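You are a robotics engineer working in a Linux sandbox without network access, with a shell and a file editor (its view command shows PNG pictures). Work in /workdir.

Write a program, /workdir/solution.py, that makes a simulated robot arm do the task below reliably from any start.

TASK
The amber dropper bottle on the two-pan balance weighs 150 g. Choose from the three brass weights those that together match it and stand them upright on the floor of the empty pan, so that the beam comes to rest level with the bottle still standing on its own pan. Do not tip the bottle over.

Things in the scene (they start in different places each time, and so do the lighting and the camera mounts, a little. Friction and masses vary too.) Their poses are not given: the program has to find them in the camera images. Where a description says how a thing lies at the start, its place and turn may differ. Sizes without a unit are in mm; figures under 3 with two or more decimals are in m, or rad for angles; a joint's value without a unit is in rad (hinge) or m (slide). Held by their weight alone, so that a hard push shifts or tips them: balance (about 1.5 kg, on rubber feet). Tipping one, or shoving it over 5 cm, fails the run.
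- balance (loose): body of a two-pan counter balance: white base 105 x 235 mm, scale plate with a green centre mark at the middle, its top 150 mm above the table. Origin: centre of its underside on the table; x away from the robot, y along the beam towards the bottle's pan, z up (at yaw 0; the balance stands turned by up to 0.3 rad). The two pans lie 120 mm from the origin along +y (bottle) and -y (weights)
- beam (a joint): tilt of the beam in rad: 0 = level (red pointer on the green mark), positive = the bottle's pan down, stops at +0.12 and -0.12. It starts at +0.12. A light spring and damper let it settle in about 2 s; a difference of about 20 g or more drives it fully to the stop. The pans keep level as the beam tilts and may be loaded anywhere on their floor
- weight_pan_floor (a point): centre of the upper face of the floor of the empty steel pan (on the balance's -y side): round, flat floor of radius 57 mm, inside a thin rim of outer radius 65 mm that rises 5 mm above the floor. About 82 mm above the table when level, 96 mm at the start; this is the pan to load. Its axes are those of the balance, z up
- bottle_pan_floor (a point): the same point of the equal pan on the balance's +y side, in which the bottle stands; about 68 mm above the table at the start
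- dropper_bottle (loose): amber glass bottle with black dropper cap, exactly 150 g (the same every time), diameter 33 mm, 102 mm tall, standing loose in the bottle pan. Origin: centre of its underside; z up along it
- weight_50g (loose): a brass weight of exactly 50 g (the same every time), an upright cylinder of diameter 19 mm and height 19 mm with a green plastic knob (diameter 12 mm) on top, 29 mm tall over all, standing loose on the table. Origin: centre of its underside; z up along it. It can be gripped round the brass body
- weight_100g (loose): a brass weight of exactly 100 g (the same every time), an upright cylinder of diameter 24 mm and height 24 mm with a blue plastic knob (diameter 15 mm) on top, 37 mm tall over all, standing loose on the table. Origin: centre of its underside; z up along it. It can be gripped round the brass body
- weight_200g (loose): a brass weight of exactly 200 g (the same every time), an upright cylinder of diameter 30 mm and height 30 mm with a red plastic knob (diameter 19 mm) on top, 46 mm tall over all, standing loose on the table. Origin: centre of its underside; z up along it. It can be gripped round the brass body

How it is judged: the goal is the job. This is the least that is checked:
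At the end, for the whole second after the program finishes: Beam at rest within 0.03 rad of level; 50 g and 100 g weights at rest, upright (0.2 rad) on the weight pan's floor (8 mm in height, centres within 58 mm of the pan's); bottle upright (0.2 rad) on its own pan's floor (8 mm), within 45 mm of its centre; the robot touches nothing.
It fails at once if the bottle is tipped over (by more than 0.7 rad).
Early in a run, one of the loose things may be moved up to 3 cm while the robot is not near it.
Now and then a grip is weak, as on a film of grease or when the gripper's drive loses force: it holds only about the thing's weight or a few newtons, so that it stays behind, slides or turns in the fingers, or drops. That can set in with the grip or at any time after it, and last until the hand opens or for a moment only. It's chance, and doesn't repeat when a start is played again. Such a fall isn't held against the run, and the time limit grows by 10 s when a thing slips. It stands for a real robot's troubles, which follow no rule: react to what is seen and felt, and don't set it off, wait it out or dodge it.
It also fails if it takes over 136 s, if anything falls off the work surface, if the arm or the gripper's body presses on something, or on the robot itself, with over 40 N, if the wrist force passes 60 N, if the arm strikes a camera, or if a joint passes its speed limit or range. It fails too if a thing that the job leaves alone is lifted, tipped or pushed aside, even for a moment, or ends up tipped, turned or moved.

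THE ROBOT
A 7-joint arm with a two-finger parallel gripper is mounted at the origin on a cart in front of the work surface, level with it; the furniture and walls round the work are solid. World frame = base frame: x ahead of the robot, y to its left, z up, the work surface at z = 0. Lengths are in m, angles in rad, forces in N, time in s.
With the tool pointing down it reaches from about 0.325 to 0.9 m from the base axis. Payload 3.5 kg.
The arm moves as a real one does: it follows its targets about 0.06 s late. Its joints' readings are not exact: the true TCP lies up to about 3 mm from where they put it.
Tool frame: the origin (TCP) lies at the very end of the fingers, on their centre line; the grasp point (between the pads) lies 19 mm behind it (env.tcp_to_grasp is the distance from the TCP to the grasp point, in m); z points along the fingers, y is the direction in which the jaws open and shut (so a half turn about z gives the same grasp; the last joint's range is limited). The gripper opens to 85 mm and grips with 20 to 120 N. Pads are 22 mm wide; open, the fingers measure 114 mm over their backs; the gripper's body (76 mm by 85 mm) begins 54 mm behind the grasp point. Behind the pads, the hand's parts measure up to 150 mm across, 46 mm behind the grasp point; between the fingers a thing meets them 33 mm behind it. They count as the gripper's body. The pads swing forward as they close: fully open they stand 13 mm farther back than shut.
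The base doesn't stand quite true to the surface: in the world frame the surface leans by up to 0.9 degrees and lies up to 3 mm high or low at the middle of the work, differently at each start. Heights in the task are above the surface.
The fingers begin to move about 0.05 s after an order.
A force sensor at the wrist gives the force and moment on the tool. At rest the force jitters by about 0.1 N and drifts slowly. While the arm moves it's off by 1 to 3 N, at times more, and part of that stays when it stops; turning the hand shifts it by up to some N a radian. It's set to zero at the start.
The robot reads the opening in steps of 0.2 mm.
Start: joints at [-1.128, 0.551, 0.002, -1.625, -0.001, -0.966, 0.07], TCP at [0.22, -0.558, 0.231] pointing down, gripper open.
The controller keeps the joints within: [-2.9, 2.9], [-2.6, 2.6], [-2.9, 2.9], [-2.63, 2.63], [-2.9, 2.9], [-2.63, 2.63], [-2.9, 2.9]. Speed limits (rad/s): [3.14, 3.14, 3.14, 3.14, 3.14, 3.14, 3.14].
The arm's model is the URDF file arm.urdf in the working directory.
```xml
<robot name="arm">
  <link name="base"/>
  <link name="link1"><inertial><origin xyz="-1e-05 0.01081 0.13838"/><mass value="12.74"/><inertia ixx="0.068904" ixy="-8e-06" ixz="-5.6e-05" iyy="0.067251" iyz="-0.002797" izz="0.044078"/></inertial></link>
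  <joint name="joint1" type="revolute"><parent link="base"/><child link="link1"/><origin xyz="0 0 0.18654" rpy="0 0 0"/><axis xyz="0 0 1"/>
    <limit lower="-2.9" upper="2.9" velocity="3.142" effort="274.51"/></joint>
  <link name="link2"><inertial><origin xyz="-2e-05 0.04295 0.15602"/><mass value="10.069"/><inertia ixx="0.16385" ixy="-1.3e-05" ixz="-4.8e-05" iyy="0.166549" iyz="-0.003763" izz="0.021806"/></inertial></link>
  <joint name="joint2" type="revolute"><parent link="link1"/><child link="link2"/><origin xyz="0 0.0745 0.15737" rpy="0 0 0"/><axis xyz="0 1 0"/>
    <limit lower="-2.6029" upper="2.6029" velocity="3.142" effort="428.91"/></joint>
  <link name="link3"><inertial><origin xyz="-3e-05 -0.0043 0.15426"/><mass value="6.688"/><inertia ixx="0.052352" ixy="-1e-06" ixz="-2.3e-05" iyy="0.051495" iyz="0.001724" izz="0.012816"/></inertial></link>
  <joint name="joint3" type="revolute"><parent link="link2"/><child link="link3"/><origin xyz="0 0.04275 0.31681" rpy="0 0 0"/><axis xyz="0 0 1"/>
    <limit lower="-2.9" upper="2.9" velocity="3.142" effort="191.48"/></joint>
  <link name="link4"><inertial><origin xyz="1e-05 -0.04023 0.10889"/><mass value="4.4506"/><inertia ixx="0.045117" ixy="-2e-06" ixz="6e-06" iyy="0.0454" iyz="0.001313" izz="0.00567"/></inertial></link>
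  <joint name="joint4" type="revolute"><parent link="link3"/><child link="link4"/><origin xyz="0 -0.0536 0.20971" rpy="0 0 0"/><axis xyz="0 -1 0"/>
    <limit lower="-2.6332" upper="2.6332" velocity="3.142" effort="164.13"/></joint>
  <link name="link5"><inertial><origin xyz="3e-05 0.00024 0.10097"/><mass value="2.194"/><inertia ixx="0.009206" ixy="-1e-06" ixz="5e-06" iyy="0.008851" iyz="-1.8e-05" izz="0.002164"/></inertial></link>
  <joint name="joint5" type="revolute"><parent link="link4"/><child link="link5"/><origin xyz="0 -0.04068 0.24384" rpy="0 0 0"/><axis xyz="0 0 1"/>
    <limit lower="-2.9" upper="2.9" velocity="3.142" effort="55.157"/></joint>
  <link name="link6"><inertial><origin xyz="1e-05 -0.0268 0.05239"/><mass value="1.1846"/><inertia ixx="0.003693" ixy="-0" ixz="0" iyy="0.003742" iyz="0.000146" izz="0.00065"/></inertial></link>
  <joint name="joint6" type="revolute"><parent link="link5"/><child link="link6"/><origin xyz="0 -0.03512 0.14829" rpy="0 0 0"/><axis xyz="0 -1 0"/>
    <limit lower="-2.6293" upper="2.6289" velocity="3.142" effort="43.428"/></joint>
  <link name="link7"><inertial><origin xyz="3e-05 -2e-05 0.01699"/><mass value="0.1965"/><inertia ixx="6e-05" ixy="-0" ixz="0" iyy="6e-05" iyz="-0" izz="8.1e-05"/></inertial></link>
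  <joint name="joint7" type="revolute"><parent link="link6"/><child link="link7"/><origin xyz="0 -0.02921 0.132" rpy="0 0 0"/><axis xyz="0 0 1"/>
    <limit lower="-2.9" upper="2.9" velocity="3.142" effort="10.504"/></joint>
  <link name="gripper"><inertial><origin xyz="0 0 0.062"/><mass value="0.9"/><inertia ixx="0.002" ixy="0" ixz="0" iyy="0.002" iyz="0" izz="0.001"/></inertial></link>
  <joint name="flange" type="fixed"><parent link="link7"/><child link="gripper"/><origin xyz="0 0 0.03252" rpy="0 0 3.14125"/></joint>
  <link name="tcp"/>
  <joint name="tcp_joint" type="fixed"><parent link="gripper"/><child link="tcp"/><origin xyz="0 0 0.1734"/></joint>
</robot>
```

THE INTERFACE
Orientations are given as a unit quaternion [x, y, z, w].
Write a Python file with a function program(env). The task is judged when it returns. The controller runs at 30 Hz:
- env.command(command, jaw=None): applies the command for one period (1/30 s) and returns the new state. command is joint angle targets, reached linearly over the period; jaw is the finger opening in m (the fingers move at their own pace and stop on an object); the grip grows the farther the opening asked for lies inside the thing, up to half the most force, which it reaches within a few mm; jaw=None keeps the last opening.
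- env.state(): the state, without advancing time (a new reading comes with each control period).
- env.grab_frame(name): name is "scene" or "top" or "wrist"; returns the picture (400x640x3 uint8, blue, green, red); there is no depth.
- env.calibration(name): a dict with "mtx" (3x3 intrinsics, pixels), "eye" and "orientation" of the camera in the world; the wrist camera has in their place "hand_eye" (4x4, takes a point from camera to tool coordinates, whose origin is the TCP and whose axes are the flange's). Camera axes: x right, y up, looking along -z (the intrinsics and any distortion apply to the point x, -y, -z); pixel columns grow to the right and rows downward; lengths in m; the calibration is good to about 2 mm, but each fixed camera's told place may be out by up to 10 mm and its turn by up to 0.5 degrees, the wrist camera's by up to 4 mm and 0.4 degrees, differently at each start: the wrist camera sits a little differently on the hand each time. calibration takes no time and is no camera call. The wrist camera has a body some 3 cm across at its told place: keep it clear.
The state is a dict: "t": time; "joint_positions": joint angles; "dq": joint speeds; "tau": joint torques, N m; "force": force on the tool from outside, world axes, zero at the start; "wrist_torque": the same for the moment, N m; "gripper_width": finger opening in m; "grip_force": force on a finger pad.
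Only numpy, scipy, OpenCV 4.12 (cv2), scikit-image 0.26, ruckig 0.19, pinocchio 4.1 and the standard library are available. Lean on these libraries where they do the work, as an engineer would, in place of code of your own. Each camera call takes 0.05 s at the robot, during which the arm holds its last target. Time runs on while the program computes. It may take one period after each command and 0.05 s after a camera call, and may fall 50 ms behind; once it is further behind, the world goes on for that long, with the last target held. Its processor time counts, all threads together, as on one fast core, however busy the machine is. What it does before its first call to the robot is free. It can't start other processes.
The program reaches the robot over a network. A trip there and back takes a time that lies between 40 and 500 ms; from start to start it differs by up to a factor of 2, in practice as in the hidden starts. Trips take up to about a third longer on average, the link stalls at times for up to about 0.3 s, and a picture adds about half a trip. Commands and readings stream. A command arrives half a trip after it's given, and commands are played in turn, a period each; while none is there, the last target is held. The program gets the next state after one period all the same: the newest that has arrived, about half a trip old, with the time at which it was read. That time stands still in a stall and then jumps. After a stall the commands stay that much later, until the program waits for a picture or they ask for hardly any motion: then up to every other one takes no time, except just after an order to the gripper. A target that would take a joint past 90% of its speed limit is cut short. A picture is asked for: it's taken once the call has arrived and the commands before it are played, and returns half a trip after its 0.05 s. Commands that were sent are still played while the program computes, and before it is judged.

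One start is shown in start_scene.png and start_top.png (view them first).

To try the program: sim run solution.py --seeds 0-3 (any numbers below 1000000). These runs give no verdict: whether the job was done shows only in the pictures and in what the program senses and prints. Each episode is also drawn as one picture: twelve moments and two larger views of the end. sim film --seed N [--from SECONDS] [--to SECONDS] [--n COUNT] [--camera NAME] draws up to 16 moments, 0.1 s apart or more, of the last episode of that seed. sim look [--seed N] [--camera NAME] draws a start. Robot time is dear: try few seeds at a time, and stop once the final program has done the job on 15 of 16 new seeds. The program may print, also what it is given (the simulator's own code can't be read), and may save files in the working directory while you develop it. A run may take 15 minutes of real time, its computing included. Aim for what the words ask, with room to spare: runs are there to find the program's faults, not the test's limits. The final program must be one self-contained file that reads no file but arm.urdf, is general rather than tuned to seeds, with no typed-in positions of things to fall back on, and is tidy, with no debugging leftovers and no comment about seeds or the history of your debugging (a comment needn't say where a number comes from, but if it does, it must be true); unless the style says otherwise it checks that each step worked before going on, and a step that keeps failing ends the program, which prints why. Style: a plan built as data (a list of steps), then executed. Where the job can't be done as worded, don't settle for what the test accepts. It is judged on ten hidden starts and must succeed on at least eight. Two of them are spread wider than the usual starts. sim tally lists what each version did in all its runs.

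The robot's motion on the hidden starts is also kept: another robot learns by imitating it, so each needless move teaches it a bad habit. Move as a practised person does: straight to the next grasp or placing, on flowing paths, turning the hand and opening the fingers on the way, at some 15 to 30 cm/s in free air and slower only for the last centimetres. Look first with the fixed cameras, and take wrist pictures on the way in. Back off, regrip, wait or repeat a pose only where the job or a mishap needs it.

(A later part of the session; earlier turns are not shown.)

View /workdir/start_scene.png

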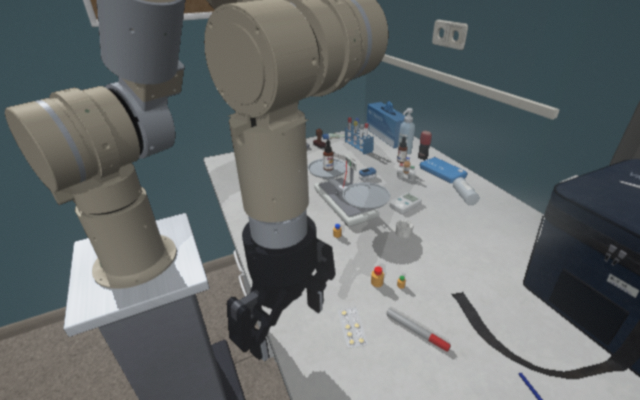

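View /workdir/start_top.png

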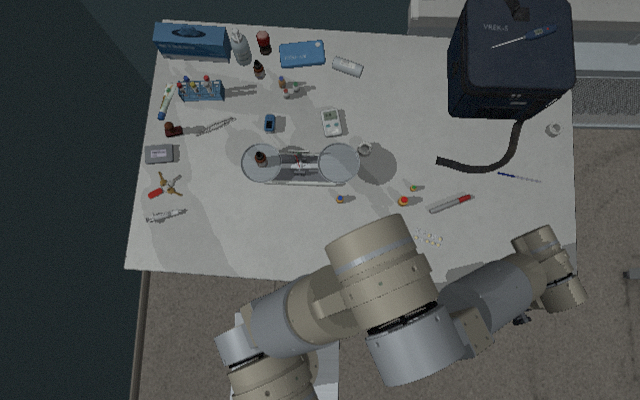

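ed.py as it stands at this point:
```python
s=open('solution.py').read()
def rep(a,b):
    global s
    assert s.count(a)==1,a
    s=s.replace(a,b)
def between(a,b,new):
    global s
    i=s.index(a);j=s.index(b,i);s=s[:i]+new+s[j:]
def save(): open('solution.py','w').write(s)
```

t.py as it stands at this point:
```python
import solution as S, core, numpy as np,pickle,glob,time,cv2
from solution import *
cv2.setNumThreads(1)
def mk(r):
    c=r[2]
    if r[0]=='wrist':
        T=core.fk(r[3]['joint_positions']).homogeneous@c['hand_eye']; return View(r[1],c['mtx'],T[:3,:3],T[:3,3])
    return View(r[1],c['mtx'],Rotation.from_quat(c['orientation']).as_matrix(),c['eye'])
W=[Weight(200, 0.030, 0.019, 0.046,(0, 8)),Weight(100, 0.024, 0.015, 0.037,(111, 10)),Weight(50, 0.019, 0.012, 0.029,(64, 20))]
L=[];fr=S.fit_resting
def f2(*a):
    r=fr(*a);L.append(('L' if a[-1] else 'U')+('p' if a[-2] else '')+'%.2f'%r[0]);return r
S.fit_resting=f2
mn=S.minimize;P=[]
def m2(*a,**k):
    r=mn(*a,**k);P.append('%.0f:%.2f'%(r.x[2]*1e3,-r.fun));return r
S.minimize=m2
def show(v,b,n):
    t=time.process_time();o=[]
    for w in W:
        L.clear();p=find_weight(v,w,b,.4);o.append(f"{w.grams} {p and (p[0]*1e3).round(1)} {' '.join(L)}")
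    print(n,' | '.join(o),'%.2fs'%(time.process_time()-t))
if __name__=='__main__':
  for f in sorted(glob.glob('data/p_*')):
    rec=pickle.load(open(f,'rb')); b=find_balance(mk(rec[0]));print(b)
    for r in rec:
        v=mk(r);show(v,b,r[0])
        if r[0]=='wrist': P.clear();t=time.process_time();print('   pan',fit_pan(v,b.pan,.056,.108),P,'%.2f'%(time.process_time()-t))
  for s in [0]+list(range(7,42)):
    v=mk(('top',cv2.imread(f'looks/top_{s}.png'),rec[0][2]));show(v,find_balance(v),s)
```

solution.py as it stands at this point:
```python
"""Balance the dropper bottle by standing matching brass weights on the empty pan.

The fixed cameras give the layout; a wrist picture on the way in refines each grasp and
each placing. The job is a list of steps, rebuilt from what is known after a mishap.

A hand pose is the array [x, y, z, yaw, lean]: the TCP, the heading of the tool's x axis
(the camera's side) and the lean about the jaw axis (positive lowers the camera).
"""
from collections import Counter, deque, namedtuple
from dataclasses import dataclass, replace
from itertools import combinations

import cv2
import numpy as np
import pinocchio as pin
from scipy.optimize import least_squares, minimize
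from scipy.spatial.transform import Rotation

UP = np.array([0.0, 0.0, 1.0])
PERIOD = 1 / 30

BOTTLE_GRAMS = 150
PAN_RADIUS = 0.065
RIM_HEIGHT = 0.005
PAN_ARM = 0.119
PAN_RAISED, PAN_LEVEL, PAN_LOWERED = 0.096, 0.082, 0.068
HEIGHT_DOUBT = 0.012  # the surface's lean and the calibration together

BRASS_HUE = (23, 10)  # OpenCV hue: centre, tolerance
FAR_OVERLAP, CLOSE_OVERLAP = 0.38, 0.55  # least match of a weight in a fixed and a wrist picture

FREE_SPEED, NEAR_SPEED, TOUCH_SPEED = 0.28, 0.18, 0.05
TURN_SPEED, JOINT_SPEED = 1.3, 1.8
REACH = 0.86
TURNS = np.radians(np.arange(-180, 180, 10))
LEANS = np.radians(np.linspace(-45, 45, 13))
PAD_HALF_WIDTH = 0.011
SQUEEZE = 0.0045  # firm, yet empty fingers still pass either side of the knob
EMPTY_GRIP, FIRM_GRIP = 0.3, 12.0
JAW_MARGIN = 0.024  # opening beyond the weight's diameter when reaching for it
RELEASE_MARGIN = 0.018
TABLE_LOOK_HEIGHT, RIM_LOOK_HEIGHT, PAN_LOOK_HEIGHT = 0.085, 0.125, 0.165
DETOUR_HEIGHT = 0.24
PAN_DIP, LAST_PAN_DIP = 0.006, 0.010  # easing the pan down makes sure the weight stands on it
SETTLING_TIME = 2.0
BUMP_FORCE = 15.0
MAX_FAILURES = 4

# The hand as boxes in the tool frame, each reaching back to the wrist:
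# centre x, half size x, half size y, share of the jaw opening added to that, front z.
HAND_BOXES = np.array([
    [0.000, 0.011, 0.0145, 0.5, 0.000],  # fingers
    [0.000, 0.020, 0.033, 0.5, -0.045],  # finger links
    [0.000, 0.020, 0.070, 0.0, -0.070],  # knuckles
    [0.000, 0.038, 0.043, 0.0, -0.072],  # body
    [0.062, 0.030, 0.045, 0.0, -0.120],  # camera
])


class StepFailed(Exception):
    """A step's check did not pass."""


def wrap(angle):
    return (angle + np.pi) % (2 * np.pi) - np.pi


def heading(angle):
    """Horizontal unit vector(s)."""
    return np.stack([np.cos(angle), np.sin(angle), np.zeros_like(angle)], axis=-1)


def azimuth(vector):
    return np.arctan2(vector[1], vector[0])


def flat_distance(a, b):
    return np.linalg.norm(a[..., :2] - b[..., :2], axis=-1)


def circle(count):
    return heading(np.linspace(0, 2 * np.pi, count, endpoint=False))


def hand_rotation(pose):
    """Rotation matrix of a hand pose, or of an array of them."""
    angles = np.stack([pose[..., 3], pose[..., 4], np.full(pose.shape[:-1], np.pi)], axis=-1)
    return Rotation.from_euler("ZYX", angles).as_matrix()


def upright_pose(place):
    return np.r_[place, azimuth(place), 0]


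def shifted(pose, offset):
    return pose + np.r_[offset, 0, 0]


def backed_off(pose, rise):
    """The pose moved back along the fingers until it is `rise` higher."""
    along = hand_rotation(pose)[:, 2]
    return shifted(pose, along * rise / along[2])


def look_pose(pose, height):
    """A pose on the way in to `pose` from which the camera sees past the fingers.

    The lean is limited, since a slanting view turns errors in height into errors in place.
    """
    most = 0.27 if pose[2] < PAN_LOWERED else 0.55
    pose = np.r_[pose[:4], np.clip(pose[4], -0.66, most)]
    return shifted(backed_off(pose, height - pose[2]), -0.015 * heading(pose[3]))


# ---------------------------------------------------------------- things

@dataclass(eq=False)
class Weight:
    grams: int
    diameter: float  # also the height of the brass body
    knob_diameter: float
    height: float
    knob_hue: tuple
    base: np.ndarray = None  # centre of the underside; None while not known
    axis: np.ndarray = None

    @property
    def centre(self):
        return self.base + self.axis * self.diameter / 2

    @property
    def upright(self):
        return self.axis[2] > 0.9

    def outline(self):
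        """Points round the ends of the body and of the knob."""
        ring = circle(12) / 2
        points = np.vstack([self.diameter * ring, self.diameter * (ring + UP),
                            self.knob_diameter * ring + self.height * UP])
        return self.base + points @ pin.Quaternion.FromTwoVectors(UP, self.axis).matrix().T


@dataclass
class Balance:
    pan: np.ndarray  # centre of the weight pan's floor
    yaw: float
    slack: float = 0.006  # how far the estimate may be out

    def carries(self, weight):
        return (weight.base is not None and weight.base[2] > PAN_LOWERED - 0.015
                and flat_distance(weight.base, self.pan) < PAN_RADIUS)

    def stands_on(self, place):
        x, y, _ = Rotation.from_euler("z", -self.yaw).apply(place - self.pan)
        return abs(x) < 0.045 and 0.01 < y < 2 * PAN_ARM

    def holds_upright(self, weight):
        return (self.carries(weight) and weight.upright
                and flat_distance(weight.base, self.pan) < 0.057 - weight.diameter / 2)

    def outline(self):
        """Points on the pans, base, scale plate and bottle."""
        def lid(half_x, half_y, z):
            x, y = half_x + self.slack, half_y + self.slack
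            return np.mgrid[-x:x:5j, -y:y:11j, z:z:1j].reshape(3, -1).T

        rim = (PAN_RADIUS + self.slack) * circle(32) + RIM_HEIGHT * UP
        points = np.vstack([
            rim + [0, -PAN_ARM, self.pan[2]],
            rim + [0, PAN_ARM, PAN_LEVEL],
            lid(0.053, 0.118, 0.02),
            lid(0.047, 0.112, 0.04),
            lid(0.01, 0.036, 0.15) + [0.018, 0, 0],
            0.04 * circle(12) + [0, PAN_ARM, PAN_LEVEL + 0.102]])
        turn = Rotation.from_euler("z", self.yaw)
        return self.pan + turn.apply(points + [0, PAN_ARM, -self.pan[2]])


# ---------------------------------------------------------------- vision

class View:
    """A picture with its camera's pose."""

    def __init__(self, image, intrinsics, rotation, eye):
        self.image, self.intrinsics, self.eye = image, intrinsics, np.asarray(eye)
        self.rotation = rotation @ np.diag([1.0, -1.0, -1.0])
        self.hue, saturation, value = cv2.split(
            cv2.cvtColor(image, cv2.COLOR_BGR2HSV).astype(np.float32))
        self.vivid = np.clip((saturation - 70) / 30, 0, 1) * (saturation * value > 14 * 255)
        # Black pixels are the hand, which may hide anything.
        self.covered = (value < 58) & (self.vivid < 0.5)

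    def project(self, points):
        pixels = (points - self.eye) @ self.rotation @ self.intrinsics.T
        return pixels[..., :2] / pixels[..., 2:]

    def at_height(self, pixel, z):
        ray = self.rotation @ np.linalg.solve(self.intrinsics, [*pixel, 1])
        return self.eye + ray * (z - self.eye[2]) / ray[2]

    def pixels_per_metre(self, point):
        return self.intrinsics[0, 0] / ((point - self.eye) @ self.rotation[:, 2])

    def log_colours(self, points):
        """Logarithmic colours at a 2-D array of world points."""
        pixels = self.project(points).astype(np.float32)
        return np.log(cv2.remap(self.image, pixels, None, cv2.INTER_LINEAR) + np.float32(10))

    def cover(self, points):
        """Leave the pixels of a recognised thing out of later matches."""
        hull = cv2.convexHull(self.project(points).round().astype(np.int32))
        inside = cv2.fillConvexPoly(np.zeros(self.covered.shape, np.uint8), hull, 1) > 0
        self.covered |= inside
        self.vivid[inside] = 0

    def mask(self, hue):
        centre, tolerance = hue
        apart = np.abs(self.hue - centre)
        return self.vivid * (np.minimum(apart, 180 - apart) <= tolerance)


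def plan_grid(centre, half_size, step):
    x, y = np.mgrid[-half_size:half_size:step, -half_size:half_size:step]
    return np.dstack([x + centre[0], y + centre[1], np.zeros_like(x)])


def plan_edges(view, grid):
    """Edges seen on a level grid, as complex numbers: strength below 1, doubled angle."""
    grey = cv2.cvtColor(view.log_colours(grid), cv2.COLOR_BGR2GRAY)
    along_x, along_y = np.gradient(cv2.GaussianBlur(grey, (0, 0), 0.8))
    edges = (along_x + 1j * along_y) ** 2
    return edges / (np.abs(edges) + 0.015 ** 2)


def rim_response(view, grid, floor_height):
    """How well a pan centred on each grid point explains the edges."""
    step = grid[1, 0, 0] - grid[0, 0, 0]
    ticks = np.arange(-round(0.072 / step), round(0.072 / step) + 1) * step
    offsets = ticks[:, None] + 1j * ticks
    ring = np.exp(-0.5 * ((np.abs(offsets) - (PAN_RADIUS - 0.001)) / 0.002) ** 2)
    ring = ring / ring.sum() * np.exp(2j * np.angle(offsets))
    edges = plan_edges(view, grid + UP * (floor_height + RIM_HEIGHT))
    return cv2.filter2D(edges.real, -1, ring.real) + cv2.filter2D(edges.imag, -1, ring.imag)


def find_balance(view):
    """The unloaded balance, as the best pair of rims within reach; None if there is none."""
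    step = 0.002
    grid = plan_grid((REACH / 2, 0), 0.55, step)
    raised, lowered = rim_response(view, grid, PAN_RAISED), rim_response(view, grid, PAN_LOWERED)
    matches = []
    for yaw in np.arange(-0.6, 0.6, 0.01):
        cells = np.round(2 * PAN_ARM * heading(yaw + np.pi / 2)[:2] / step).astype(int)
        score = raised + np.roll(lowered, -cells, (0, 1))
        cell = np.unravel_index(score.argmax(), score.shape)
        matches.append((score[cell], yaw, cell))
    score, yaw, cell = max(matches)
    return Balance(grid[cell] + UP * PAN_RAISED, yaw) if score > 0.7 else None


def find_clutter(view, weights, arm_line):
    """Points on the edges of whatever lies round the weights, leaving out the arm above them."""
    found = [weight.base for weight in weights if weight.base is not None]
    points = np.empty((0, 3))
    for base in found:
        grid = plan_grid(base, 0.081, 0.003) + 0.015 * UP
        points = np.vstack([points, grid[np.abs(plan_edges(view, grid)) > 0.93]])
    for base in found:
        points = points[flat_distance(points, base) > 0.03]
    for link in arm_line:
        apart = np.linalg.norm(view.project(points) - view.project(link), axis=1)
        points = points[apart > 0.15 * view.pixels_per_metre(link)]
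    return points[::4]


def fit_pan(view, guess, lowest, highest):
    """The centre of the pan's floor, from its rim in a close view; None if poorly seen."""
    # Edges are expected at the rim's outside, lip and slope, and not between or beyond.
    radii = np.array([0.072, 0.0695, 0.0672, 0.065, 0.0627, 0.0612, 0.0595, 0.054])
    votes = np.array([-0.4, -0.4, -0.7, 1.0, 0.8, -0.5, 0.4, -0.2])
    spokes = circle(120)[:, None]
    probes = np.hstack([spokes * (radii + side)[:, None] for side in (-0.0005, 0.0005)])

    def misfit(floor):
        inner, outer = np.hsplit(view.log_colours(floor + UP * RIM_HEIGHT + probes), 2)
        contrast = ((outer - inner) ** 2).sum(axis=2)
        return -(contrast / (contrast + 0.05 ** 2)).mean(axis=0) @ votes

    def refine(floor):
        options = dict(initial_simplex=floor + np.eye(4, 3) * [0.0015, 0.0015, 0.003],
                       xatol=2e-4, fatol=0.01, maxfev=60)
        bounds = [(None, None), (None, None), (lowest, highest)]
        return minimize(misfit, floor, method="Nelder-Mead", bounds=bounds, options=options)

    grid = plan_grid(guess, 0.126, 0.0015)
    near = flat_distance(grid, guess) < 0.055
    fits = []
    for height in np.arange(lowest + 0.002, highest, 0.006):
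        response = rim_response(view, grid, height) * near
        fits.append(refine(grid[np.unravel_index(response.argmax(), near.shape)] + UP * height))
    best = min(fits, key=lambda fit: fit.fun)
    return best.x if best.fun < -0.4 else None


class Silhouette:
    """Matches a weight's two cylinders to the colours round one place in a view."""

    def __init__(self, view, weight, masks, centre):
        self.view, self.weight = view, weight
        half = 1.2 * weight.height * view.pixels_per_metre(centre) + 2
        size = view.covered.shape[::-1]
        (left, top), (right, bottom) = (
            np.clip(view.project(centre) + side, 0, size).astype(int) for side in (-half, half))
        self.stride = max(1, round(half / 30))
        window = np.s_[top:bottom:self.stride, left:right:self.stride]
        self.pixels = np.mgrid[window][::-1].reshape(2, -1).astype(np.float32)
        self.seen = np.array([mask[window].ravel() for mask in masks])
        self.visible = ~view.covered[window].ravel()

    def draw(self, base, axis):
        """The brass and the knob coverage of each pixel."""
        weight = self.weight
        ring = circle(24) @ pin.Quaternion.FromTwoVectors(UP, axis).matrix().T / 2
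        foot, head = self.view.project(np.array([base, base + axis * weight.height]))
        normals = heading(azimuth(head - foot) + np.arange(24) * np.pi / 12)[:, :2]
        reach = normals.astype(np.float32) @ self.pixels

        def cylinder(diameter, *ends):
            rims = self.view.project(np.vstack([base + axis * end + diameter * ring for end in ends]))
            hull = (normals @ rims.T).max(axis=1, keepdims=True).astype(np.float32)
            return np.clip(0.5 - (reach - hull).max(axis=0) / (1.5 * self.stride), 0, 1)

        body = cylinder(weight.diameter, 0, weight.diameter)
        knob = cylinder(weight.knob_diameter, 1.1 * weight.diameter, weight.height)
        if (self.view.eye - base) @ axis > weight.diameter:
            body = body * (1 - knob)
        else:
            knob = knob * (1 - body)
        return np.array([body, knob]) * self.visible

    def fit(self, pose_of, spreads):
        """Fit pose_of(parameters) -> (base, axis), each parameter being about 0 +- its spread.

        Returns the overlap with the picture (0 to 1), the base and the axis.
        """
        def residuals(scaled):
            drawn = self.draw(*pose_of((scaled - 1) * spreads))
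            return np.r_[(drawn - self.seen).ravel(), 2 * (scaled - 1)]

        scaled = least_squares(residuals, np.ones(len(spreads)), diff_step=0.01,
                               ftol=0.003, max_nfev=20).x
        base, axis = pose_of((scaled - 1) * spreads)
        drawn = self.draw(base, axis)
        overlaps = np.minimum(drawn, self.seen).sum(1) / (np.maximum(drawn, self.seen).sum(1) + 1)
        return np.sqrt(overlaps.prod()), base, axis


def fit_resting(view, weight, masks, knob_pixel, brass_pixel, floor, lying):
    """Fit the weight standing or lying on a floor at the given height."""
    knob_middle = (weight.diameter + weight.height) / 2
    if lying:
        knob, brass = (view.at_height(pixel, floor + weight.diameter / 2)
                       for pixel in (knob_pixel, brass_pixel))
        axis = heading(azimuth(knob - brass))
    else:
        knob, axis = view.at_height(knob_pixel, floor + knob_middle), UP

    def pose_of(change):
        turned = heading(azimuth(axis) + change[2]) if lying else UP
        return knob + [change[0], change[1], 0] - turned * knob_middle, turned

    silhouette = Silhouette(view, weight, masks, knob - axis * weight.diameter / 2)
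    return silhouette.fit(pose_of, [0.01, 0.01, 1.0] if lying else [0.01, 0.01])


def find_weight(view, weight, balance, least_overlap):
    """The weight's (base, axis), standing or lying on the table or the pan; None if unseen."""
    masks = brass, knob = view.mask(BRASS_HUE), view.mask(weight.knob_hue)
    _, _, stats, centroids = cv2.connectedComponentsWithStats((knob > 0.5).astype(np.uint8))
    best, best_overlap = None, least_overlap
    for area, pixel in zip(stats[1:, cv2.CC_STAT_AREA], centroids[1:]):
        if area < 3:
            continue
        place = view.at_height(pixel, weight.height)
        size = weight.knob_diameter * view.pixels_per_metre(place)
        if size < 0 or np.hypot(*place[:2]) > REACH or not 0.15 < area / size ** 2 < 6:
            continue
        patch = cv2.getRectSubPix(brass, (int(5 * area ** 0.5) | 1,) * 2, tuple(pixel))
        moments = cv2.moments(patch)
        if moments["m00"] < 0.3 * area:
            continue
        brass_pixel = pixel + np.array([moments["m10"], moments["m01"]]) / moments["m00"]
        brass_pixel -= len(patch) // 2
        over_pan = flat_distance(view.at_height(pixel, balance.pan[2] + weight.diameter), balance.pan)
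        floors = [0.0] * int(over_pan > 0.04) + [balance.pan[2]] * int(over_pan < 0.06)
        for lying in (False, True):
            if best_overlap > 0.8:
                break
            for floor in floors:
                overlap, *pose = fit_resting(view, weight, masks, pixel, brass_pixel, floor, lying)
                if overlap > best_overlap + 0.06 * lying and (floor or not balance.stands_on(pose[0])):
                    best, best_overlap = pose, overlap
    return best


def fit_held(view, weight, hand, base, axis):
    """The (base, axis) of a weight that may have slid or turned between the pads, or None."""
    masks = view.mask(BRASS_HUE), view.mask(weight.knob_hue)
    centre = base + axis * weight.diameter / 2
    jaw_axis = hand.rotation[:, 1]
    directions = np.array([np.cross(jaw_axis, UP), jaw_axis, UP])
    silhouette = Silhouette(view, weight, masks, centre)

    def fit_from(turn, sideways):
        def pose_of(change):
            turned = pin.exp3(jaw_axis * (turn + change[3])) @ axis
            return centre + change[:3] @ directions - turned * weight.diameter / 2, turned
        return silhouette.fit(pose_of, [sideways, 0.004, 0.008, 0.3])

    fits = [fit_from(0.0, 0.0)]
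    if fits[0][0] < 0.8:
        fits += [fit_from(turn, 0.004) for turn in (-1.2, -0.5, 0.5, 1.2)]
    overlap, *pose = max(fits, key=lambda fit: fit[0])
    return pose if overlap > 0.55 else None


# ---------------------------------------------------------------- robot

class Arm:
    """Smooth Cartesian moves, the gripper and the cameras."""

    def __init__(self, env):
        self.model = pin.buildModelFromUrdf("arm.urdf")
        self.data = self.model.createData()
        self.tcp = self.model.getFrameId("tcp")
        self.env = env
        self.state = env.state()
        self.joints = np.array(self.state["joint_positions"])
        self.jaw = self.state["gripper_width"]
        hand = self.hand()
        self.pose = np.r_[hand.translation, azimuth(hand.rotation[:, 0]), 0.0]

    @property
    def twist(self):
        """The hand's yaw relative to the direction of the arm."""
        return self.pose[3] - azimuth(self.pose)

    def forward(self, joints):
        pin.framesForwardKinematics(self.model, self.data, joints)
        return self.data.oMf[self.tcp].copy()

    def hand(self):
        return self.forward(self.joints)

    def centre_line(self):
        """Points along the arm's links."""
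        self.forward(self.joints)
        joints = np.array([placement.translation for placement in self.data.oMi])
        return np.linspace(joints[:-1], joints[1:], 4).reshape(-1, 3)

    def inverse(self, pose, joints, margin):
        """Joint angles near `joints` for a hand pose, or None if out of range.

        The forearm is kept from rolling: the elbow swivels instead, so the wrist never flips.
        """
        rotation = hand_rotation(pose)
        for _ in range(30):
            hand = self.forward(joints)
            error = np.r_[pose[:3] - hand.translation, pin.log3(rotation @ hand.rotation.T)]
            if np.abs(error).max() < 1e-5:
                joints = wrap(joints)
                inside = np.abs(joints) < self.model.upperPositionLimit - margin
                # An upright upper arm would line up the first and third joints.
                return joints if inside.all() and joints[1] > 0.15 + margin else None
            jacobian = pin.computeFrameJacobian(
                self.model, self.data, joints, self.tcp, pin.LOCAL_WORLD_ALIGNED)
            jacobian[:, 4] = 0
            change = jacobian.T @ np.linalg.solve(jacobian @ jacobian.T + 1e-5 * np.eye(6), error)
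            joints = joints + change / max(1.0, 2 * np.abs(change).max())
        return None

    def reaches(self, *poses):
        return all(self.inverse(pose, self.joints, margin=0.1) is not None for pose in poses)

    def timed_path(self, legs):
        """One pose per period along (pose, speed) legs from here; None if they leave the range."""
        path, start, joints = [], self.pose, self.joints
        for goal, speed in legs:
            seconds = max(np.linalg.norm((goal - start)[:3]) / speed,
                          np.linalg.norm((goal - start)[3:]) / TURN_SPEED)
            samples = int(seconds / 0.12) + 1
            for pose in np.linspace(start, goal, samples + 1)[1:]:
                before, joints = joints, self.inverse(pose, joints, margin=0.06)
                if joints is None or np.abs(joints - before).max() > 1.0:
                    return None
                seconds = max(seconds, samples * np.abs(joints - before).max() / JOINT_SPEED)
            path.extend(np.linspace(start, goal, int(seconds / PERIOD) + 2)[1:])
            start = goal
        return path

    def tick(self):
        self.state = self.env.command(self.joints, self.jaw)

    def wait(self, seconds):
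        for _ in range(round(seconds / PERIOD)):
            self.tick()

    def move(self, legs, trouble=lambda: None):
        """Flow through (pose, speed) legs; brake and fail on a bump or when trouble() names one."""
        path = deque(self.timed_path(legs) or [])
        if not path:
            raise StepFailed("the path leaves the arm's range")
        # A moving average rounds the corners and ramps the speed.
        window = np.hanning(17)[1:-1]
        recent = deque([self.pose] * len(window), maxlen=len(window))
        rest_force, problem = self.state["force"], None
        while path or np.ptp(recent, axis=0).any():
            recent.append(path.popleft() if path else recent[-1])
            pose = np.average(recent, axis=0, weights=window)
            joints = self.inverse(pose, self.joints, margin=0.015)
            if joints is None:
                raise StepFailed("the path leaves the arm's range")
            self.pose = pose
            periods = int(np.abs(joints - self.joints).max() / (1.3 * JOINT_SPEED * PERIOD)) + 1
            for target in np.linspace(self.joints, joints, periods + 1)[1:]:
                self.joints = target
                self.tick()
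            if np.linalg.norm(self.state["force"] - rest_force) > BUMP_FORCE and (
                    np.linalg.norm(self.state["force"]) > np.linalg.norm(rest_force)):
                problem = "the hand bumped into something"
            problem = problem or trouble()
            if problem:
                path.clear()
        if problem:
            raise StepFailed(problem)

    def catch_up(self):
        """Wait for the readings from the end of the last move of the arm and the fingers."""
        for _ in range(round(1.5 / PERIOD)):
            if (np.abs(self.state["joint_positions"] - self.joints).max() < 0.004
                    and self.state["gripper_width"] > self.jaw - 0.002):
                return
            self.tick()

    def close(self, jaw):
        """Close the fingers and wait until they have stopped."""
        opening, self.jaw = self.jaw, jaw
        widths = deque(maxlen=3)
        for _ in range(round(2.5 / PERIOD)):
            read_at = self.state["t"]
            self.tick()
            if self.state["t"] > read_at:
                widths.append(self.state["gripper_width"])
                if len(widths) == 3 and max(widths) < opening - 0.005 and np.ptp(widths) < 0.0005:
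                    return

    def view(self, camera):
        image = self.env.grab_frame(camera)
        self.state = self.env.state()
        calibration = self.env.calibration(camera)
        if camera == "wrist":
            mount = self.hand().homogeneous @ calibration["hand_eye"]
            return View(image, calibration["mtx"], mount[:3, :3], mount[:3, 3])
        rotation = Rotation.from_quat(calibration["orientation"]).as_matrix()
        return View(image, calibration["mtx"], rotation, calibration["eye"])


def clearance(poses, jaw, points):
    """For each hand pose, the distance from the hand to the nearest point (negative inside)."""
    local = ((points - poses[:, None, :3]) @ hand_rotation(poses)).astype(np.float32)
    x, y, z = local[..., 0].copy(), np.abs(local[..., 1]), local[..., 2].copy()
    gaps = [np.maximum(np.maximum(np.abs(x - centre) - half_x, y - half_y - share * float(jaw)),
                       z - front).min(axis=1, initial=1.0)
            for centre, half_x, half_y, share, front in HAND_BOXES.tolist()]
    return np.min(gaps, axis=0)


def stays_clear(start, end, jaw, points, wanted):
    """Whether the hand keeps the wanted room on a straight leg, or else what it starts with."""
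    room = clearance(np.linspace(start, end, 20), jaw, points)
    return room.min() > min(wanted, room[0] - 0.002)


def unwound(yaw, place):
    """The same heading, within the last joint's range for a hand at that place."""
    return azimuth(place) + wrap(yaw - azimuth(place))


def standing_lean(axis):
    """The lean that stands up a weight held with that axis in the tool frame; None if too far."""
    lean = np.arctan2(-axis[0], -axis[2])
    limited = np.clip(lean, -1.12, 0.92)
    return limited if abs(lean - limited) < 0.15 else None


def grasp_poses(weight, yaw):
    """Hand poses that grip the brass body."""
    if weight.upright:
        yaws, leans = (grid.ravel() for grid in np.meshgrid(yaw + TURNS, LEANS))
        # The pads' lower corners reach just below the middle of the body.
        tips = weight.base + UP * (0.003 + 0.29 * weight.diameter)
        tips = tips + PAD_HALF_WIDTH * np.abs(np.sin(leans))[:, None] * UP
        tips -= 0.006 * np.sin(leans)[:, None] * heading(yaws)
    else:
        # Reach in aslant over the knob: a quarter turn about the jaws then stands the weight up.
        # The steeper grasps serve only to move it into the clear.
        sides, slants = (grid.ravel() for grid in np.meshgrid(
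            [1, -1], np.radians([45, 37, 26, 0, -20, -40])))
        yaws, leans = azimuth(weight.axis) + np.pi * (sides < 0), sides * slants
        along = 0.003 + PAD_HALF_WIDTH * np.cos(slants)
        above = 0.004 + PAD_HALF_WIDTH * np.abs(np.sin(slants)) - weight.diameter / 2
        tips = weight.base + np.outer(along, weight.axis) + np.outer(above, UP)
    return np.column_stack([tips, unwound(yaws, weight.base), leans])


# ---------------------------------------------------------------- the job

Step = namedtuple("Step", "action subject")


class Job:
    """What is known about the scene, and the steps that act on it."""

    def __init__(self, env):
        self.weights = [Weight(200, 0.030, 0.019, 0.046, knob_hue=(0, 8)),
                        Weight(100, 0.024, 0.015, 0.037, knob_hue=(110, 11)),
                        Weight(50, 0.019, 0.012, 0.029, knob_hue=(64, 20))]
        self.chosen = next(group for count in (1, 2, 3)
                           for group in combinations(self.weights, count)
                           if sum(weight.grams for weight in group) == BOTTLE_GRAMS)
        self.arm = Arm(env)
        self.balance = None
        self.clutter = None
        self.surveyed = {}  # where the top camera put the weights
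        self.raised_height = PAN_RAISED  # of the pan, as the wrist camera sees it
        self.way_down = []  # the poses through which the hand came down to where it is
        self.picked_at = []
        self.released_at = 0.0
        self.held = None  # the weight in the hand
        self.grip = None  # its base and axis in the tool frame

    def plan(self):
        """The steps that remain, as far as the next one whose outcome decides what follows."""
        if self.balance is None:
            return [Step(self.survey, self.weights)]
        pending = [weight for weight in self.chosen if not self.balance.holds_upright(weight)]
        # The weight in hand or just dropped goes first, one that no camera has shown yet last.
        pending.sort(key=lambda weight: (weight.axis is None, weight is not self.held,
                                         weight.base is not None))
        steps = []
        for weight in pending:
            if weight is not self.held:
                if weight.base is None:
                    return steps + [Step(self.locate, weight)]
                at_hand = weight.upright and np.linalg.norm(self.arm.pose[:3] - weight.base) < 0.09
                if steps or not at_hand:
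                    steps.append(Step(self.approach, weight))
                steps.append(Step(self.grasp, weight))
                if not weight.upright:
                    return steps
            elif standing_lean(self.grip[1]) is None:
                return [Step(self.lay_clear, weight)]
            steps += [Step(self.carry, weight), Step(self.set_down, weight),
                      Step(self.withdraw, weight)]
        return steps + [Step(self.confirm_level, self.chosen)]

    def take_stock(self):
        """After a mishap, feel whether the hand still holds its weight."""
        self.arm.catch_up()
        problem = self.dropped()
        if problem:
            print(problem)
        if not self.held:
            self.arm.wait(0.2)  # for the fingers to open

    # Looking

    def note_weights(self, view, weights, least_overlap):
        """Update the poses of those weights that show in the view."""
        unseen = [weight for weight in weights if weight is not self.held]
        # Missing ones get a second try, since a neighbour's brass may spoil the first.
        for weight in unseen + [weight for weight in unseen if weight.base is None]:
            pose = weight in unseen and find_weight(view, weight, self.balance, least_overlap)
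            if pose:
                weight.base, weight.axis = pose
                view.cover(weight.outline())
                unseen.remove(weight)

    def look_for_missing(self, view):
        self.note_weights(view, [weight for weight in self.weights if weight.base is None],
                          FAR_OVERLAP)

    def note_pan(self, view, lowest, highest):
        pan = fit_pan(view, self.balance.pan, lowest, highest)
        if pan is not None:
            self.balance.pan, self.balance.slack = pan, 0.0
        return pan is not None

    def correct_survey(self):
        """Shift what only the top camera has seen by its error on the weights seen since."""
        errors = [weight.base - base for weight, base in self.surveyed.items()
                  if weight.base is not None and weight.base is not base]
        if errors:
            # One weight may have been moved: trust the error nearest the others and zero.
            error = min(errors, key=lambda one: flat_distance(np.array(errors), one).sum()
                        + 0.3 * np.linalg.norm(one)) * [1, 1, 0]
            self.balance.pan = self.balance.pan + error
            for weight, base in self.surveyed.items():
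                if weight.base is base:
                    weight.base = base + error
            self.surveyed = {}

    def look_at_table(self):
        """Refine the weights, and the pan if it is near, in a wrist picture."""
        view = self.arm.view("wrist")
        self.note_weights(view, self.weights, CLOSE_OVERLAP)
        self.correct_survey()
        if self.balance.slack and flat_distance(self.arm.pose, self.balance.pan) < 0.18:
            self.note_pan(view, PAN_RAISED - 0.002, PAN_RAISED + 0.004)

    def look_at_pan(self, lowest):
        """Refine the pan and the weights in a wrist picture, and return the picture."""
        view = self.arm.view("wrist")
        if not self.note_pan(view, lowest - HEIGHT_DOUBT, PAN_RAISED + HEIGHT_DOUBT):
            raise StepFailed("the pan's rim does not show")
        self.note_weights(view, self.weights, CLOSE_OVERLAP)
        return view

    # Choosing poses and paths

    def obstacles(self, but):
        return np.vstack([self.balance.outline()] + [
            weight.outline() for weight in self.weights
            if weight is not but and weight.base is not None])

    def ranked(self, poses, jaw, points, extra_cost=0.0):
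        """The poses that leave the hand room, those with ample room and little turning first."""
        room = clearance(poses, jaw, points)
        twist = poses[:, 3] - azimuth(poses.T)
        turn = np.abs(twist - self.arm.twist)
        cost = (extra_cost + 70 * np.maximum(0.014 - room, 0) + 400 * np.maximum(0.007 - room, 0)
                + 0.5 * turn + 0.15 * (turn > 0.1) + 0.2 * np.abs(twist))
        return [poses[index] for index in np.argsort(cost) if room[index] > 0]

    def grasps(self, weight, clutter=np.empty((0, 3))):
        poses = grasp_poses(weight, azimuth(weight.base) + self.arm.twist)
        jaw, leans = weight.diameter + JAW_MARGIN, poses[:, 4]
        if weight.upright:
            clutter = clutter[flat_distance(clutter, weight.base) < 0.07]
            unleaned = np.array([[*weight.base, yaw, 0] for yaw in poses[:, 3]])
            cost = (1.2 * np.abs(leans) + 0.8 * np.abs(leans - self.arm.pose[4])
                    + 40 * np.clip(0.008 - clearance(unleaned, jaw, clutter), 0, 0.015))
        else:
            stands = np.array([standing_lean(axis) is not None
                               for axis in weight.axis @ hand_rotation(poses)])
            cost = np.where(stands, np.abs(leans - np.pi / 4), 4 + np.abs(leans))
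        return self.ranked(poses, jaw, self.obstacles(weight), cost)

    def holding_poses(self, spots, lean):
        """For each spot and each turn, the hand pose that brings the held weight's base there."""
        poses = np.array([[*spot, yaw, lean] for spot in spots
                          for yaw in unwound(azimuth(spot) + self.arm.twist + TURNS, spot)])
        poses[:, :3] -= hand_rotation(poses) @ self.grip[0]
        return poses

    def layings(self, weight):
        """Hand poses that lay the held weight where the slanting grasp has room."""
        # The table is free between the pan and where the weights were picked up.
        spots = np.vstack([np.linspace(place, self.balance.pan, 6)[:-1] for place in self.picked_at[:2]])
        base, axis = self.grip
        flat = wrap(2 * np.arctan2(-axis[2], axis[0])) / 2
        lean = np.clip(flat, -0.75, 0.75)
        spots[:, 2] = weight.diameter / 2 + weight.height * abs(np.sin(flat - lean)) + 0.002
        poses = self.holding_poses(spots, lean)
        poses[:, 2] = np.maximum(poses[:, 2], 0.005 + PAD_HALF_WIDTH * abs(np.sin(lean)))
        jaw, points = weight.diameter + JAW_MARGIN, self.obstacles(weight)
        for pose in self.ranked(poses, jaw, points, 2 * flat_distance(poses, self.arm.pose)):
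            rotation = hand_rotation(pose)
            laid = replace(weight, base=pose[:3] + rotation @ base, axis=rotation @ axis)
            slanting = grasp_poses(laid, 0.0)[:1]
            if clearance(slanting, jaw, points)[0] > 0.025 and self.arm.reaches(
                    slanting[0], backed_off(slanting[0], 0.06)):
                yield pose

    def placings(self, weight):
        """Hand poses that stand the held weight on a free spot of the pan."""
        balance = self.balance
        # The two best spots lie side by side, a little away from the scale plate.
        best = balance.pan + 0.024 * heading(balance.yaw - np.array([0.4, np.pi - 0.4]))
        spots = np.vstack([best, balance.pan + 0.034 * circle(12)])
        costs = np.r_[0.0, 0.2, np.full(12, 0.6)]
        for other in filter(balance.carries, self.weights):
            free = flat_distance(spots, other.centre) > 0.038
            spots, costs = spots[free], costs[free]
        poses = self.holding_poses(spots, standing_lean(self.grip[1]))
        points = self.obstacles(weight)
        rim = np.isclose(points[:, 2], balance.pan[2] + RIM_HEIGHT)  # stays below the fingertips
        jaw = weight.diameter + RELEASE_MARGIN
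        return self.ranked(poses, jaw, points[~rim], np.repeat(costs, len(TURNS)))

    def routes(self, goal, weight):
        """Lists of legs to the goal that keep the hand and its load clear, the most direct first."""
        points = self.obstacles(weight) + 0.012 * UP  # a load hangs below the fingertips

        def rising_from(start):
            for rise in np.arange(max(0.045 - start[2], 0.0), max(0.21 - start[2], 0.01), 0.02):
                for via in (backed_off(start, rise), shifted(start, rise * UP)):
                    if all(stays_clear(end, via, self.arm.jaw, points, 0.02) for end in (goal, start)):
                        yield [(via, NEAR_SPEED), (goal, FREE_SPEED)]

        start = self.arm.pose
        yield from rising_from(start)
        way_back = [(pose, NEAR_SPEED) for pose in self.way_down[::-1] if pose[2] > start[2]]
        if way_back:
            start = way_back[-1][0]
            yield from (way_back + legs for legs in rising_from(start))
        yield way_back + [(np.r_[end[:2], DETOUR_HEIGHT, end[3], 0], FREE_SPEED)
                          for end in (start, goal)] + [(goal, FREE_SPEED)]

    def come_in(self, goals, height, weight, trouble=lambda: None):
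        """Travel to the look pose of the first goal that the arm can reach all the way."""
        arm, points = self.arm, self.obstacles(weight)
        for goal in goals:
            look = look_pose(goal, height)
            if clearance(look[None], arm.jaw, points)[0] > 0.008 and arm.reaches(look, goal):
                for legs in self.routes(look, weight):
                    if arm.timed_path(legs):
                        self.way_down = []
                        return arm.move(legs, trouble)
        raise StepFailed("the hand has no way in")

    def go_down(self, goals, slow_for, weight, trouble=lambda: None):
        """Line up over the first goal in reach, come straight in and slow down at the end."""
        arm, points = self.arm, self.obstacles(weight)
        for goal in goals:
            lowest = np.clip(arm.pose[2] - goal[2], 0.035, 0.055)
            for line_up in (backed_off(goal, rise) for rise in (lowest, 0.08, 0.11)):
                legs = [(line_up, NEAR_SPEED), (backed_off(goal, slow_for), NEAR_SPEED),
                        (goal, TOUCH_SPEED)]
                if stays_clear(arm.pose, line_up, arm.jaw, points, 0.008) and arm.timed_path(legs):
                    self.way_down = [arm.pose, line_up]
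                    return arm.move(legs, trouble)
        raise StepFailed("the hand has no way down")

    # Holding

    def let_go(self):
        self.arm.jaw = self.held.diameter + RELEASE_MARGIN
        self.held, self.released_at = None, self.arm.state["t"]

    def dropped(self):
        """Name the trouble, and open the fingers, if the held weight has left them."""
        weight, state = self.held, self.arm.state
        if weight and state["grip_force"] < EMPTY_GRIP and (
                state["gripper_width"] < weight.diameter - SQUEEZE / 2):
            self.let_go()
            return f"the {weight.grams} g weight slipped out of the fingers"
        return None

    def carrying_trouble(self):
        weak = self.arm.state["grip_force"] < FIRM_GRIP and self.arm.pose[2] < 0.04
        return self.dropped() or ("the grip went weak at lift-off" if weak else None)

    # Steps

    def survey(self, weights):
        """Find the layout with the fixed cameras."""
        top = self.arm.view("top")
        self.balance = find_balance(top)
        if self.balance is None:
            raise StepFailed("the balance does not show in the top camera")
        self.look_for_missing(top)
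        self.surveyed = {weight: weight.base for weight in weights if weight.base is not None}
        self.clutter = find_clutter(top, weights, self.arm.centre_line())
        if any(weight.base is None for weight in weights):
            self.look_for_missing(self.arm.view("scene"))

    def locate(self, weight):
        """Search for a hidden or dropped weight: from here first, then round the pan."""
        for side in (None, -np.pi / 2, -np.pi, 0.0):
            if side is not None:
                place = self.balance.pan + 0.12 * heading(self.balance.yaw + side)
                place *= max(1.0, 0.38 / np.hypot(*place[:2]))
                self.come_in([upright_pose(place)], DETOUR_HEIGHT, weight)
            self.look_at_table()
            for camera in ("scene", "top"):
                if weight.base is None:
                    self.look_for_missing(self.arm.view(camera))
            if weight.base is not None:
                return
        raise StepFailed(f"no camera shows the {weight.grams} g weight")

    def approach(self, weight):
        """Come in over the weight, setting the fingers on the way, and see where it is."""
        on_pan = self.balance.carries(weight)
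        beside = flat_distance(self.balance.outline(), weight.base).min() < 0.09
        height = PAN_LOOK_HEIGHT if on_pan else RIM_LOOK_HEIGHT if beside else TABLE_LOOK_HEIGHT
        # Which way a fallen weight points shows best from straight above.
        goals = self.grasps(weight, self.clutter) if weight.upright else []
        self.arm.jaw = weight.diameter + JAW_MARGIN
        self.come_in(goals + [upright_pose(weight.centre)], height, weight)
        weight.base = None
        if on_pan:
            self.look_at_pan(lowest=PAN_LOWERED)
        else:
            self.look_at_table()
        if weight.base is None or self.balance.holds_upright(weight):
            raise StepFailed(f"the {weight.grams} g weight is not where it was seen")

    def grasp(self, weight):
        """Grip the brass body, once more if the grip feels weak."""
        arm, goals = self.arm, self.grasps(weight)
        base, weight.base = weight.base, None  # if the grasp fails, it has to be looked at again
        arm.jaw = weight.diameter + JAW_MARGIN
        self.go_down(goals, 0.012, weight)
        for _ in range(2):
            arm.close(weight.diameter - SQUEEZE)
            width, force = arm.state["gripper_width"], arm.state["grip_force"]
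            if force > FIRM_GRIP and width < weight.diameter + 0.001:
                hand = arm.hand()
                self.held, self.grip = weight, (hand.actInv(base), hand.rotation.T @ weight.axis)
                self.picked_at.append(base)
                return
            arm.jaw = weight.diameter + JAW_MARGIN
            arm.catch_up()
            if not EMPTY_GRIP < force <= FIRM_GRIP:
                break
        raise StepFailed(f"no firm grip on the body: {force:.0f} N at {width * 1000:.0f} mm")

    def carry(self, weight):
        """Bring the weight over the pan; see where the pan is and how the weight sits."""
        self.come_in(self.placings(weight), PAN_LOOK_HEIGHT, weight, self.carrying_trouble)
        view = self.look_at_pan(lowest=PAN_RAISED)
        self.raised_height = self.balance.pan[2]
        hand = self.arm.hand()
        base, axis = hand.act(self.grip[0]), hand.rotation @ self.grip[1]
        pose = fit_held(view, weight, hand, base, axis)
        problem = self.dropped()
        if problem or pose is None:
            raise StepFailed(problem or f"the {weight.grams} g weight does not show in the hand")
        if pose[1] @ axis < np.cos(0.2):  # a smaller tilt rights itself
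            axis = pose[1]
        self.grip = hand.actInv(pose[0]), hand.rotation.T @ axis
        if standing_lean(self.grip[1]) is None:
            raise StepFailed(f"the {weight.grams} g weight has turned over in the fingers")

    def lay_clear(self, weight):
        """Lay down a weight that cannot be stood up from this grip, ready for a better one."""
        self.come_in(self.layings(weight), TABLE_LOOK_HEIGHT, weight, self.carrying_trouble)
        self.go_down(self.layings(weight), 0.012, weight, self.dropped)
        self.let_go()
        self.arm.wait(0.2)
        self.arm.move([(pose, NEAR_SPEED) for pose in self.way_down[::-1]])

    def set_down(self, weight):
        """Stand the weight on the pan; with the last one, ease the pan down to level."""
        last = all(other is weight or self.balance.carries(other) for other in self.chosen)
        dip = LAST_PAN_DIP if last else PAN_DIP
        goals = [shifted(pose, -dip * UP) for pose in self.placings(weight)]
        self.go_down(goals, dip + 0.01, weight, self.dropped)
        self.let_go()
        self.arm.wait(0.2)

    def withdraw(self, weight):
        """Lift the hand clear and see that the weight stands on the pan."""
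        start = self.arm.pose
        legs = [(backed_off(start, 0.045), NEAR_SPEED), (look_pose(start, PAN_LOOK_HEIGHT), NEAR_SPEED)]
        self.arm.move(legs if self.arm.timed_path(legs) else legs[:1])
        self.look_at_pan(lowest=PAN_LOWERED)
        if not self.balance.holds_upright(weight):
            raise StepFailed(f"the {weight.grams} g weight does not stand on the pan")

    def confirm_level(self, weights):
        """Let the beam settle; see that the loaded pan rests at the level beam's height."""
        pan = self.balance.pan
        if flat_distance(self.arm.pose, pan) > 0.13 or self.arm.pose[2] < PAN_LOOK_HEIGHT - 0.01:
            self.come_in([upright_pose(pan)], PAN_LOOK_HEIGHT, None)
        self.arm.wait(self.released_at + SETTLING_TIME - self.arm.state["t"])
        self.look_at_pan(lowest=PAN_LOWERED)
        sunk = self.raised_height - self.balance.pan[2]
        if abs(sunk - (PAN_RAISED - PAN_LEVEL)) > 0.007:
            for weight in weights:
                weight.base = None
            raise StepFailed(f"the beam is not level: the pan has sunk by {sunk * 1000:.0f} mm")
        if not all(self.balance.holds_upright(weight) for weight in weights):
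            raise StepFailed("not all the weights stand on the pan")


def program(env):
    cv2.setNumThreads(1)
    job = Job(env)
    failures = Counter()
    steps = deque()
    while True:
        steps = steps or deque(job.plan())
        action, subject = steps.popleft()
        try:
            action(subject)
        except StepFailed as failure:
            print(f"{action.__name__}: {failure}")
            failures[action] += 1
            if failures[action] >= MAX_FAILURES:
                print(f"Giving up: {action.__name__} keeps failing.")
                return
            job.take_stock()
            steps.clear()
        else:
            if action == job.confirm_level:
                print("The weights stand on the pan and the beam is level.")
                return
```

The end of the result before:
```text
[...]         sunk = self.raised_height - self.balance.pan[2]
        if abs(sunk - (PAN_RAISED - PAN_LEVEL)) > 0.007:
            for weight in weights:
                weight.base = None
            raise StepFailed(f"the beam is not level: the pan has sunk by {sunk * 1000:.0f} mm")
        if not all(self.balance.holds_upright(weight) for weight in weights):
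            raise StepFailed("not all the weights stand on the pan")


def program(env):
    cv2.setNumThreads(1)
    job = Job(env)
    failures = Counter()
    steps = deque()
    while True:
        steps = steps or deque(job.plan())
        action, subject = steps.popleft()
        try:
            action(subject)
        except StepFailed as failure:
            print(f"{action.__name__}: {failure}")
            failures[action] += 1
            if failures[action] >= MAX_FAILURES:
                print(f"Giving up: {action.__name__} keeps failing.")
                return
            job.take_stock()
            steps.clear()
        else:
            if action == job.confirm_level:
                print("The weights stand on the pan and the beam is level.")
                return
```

```bash
cd /workdir; python3 - <<'E'
from ed import *
rep("""        if standing_lean(self.grip[1]) is None:
            raise StepFailed(f"the {weight.grams} g weight has turned over in the fingers")
""","")
rep("""        balance = self.balance
        # The two best""","""        balance, lean = self.balance, standing_lean(self.grip[1])
        if lean is None:
            raise StepFailed(f"the {weight.grams} g weight cannot be stood up from this grip")
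        # The two best""")
rep("self.holding_poses(spots, standing_lean(self.grip[1]))","self.holding_poses(spots, lean)")
rep("            free = flat_distance(spots, other.centre) > 0.038\n","            apart = flat_distance(spots, other.centre)\n            free = apart > min(0.038, apart.max() - 0.003)\n")
rep("at_hand = weight.upright and np.linalg.norm(self.arm.pose[:3] - weight.base) < 0.09","at_hand = (weight in self.in_sight and weight.upright\n                           and np.linalg.norm(self.arm.pose[:3] - weight.base) < 0.09)")
rep('that show in the view."""','that show in the view, and return them."""')
rep("                unseen.remove(weight)\n","                unseen.remove(weight)\n        return set(weights) - {self.held, *unseen}\n")
import ed
ed.s=ed.s.replace("        self.note_weights(view, self.weights, CLOSE_OVERLAP)","        self.in_sight = self.note_weights(view, self.weights, CLOSE_OVERLAP)")
rep("        self.raised_height = PAN_RAISED ","        self.in_sight = set()  # the weights in the last wrist picture\n        self.raised_height = PAN_RAISED ")
rep("""            self.look_at_table()
            for camera""","""            if side is not None or weight.axis is not None:
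                self.look_at_table()
            for camera""")
rep("""        # Which way a fallen weight points shows best from straight above.
        goals = self.grasps(weight, self.clutter) if weight.upright else []
""","""        goals = self.grasps(weight, self.clutter) if weight.upright else []
        # With no grasp to head for, look under the pan's rim, or else from straight above.
        if not on_pan and flat_distance(weight.centre, self.balance.pan) < PAN_RADIUS + 0.03:
            outward = unwound(azimuth(weight.centre - self.balance.pan), weight.centre)
            goals.append(np.r_[weight.centre, outward, LEANS[-1]])
""")
rep("if room[index] > 0]","if room[index] > -0.001]")
between("        if problem or pose is None:","    def lay_clear(",'''        if problem:
            raise StepFailed(problem)
        if pose:
            turned = pose[1] @ axis < np.cos(0.2)  # a smaller tilt rights itself
            self.grip = hand.actInv(pose[0]), hand.rotation.T @ (pose[1] if turned else axis)
        elif self.arm.state["grip_force"] < FIRM_GRIP:
            raise StepFailed(f"the {weight.grams} g weight is neither seen nor felt in the hand")

''')
rep("np.vstack([np.linspace(place, self.balance.pan, 6)[:-1] for place in self.picked_at[:2]])","np.linspace(self.picked_at[:2], self.balance.pan, 5, endpoint=False).reshape(-1, 3)")
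rep("ease the pan down to level.","ease the pan down towards level.")
save()
E
OMP_NUM_THREADS=1 python3 off.py | grep -E 'FAIL|^[0-9]+ [0-9.]+$' | sed 's/ q1.*FAIL//'
cat > t5.py <<'E'
from t import *
for f in sorted(glob.glob('data/r_*')):
    rec=pickle.load(open(f,'rb'))[0]; b=find_balance(mk(rec[0]));o=[]
    for r in rec:
        p=core.fk(r[3]['joint_positions']).translation
        if r[0]=='wrist' and .16<p[2]<.18 and flat_distance(p,b.pan)<.09:
            P.clear();v=mk(r);x=fit_pan(v,b.pan,.056,.108);o.append(max(P,key=lambda s:float(s.split(':')[1])))
    print(f,*o)
E
OMP_NUM_THREADS=1 python3 t5.py; python3 -m pyflakes solution.py 2>&1 | head -3; sim run solution.py --seeds 100-107
```

```text
129 11.1s v1.7 lay the hand has no way in d=0.133 [ 0.44 -0.12  0.01] ax-1.1 [ 0.56 -0.16  0.1 ]
1 0.1169004539999996
data/r_1730359.pkl 94:1.23 94:0.88 93:0.95 94:1.29 80:1.37 81:1.40 81:1.39
data/r_1789510.pkl 96:1.08 97:0.92 93:1.30 79:1.44 80:1.44
data/r_1889843.pkl 93:0.84 91:0.94 91:1.20 78:1.18 80:1.18
data/r_1918058.pkl 93:1.12 94:1.06 89:1.21 92:1.27 77:1.25 78:1.24
data/r_1924071.pkl 92:1.00 93:1.21 93:1.23 92:1.35 78:1.36 79:1.39
data/r_1966204.pkl 96:1.04 96:1.12 96:1.24 81:1.38 82:1.40
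data/r_2004304.pkl 92:1.16 94:1.15 91:1.26 93:1.24 92:1.08 76:1.24 77:1.24
data/r_2021023.pkl 99:0.84 97:0.94 97:1.17 81:1.30 82:1.31
data/r_2094529.pkl 94:0.99 95:1.13 95:1.20 81:1.20 83:1.22
data/r_2121319.pkl 97:0.88 97:0.95 98:0.91 82:0.98 84:0.99
data/r_2218163.pkl 94:1.10 94:0.89 93:1.11 94:1.24 79:1.37 81:1.37
data/r_2247773.pkl 92:1.17 92:1.22 92:1.40 77:1.48 78:1.48
seed 100: ran (24.02 s, 0.75 s of it while the program computed)
  peaks (forces smoothed over 0.04 s; joint_speed as a share of its limit): {'wrist_N': 10.12, 'joint_speed': 0.21}
  printed:
    The weights stand on the pan and the beam is level.
seed 101: ran (28.27 s, 1.27 s of it while the program computed)
  peaks (forces smoothed over 0.04 s; joint_speed as a share of its limit): {'wrist_N': 11.07, 'joint_speed': 0.24}
  printed:
    carry: the grip went weak at lift-off
    the 50 g weight slipped out of the fingers
    The weights stand on the pan and the beam is level.
seed 102: ran (26.15 s, 1.05 s of it while the program computed)
  peaks (forces smoothed over 0.04 s; joint_speed as a share of its limit): {'wrist_N': 7.48, 'joint_speed': 0.18}
  printed:
    The weights stand on the pan and the beam is level.
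seed 103: ran (23.69 s, 1.1 s of it while the program computed)
  peaks (forces smoothed over 0.04 s; joint_speed as a share of its limit): {'wrist_N': 6.3, 'joint_speed': 0.25}
  printed:
    The weights stand on the pan and the beam is level.
seed 104: ran (25.34 s, 0.88 s of it while the program computed)
  peaks (forces smoothed over 0.04 s; joint_speed as a share of its limit): {'wrist_N': 6.06, 'joint_speed': 0.18}
  printed:
    The weights stand on the pan and the beam is level.
seed 105: ran (23.6 s, 0.88 s of it while the program computed)
  peaks (forces smoothed over 0.04 s; joint_speed as a share of its limit): {'wrist_N': 7.97, 'joint_speed': 0.29}
  printed:
    The weights stand on the pan and the beam is level.
seed 106: ran (25.96 s, 0.92 s of it while the program computed)
  peaks (forces smoothed over 0.04 s; joint_speed as a share of its limit): {'wrist_N': 6.6, 'joint_speed': 0.17}
  printed:
    The weights stand on the pan and the beam is level.
seed 107: ran (23.26 s, 1.14 s of it while the program computed)
  peaks (forces smoothed over 0.04 s; joint_speed as a share of its limit): {'wrist_N': 8.25, 'joint_speed': 0.16}
  printed:
    The weights stand on the pan and the beam is level.
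seed 100 drawn, picture: /workdir/pics/film_33_100.png
seed 101 drawn, picture: /workdir/pics/film_33_101.png
seed 102 drawn, picture: /workdir/pics/film_33_102.png
seed 103 drawn, picture: /workdir/pics/film_33_103.png
seed 104 drawn, picture: /workdir/pics/film_33_104.png
seed 105 drawn, picture: /workdir/pics/film_33_105.png
seed 106 drawn, picture: /workdir/pics/film_33_106.png
seed 107 drawn, picture: /workdir/pics/film_33_107.png
8 run
```

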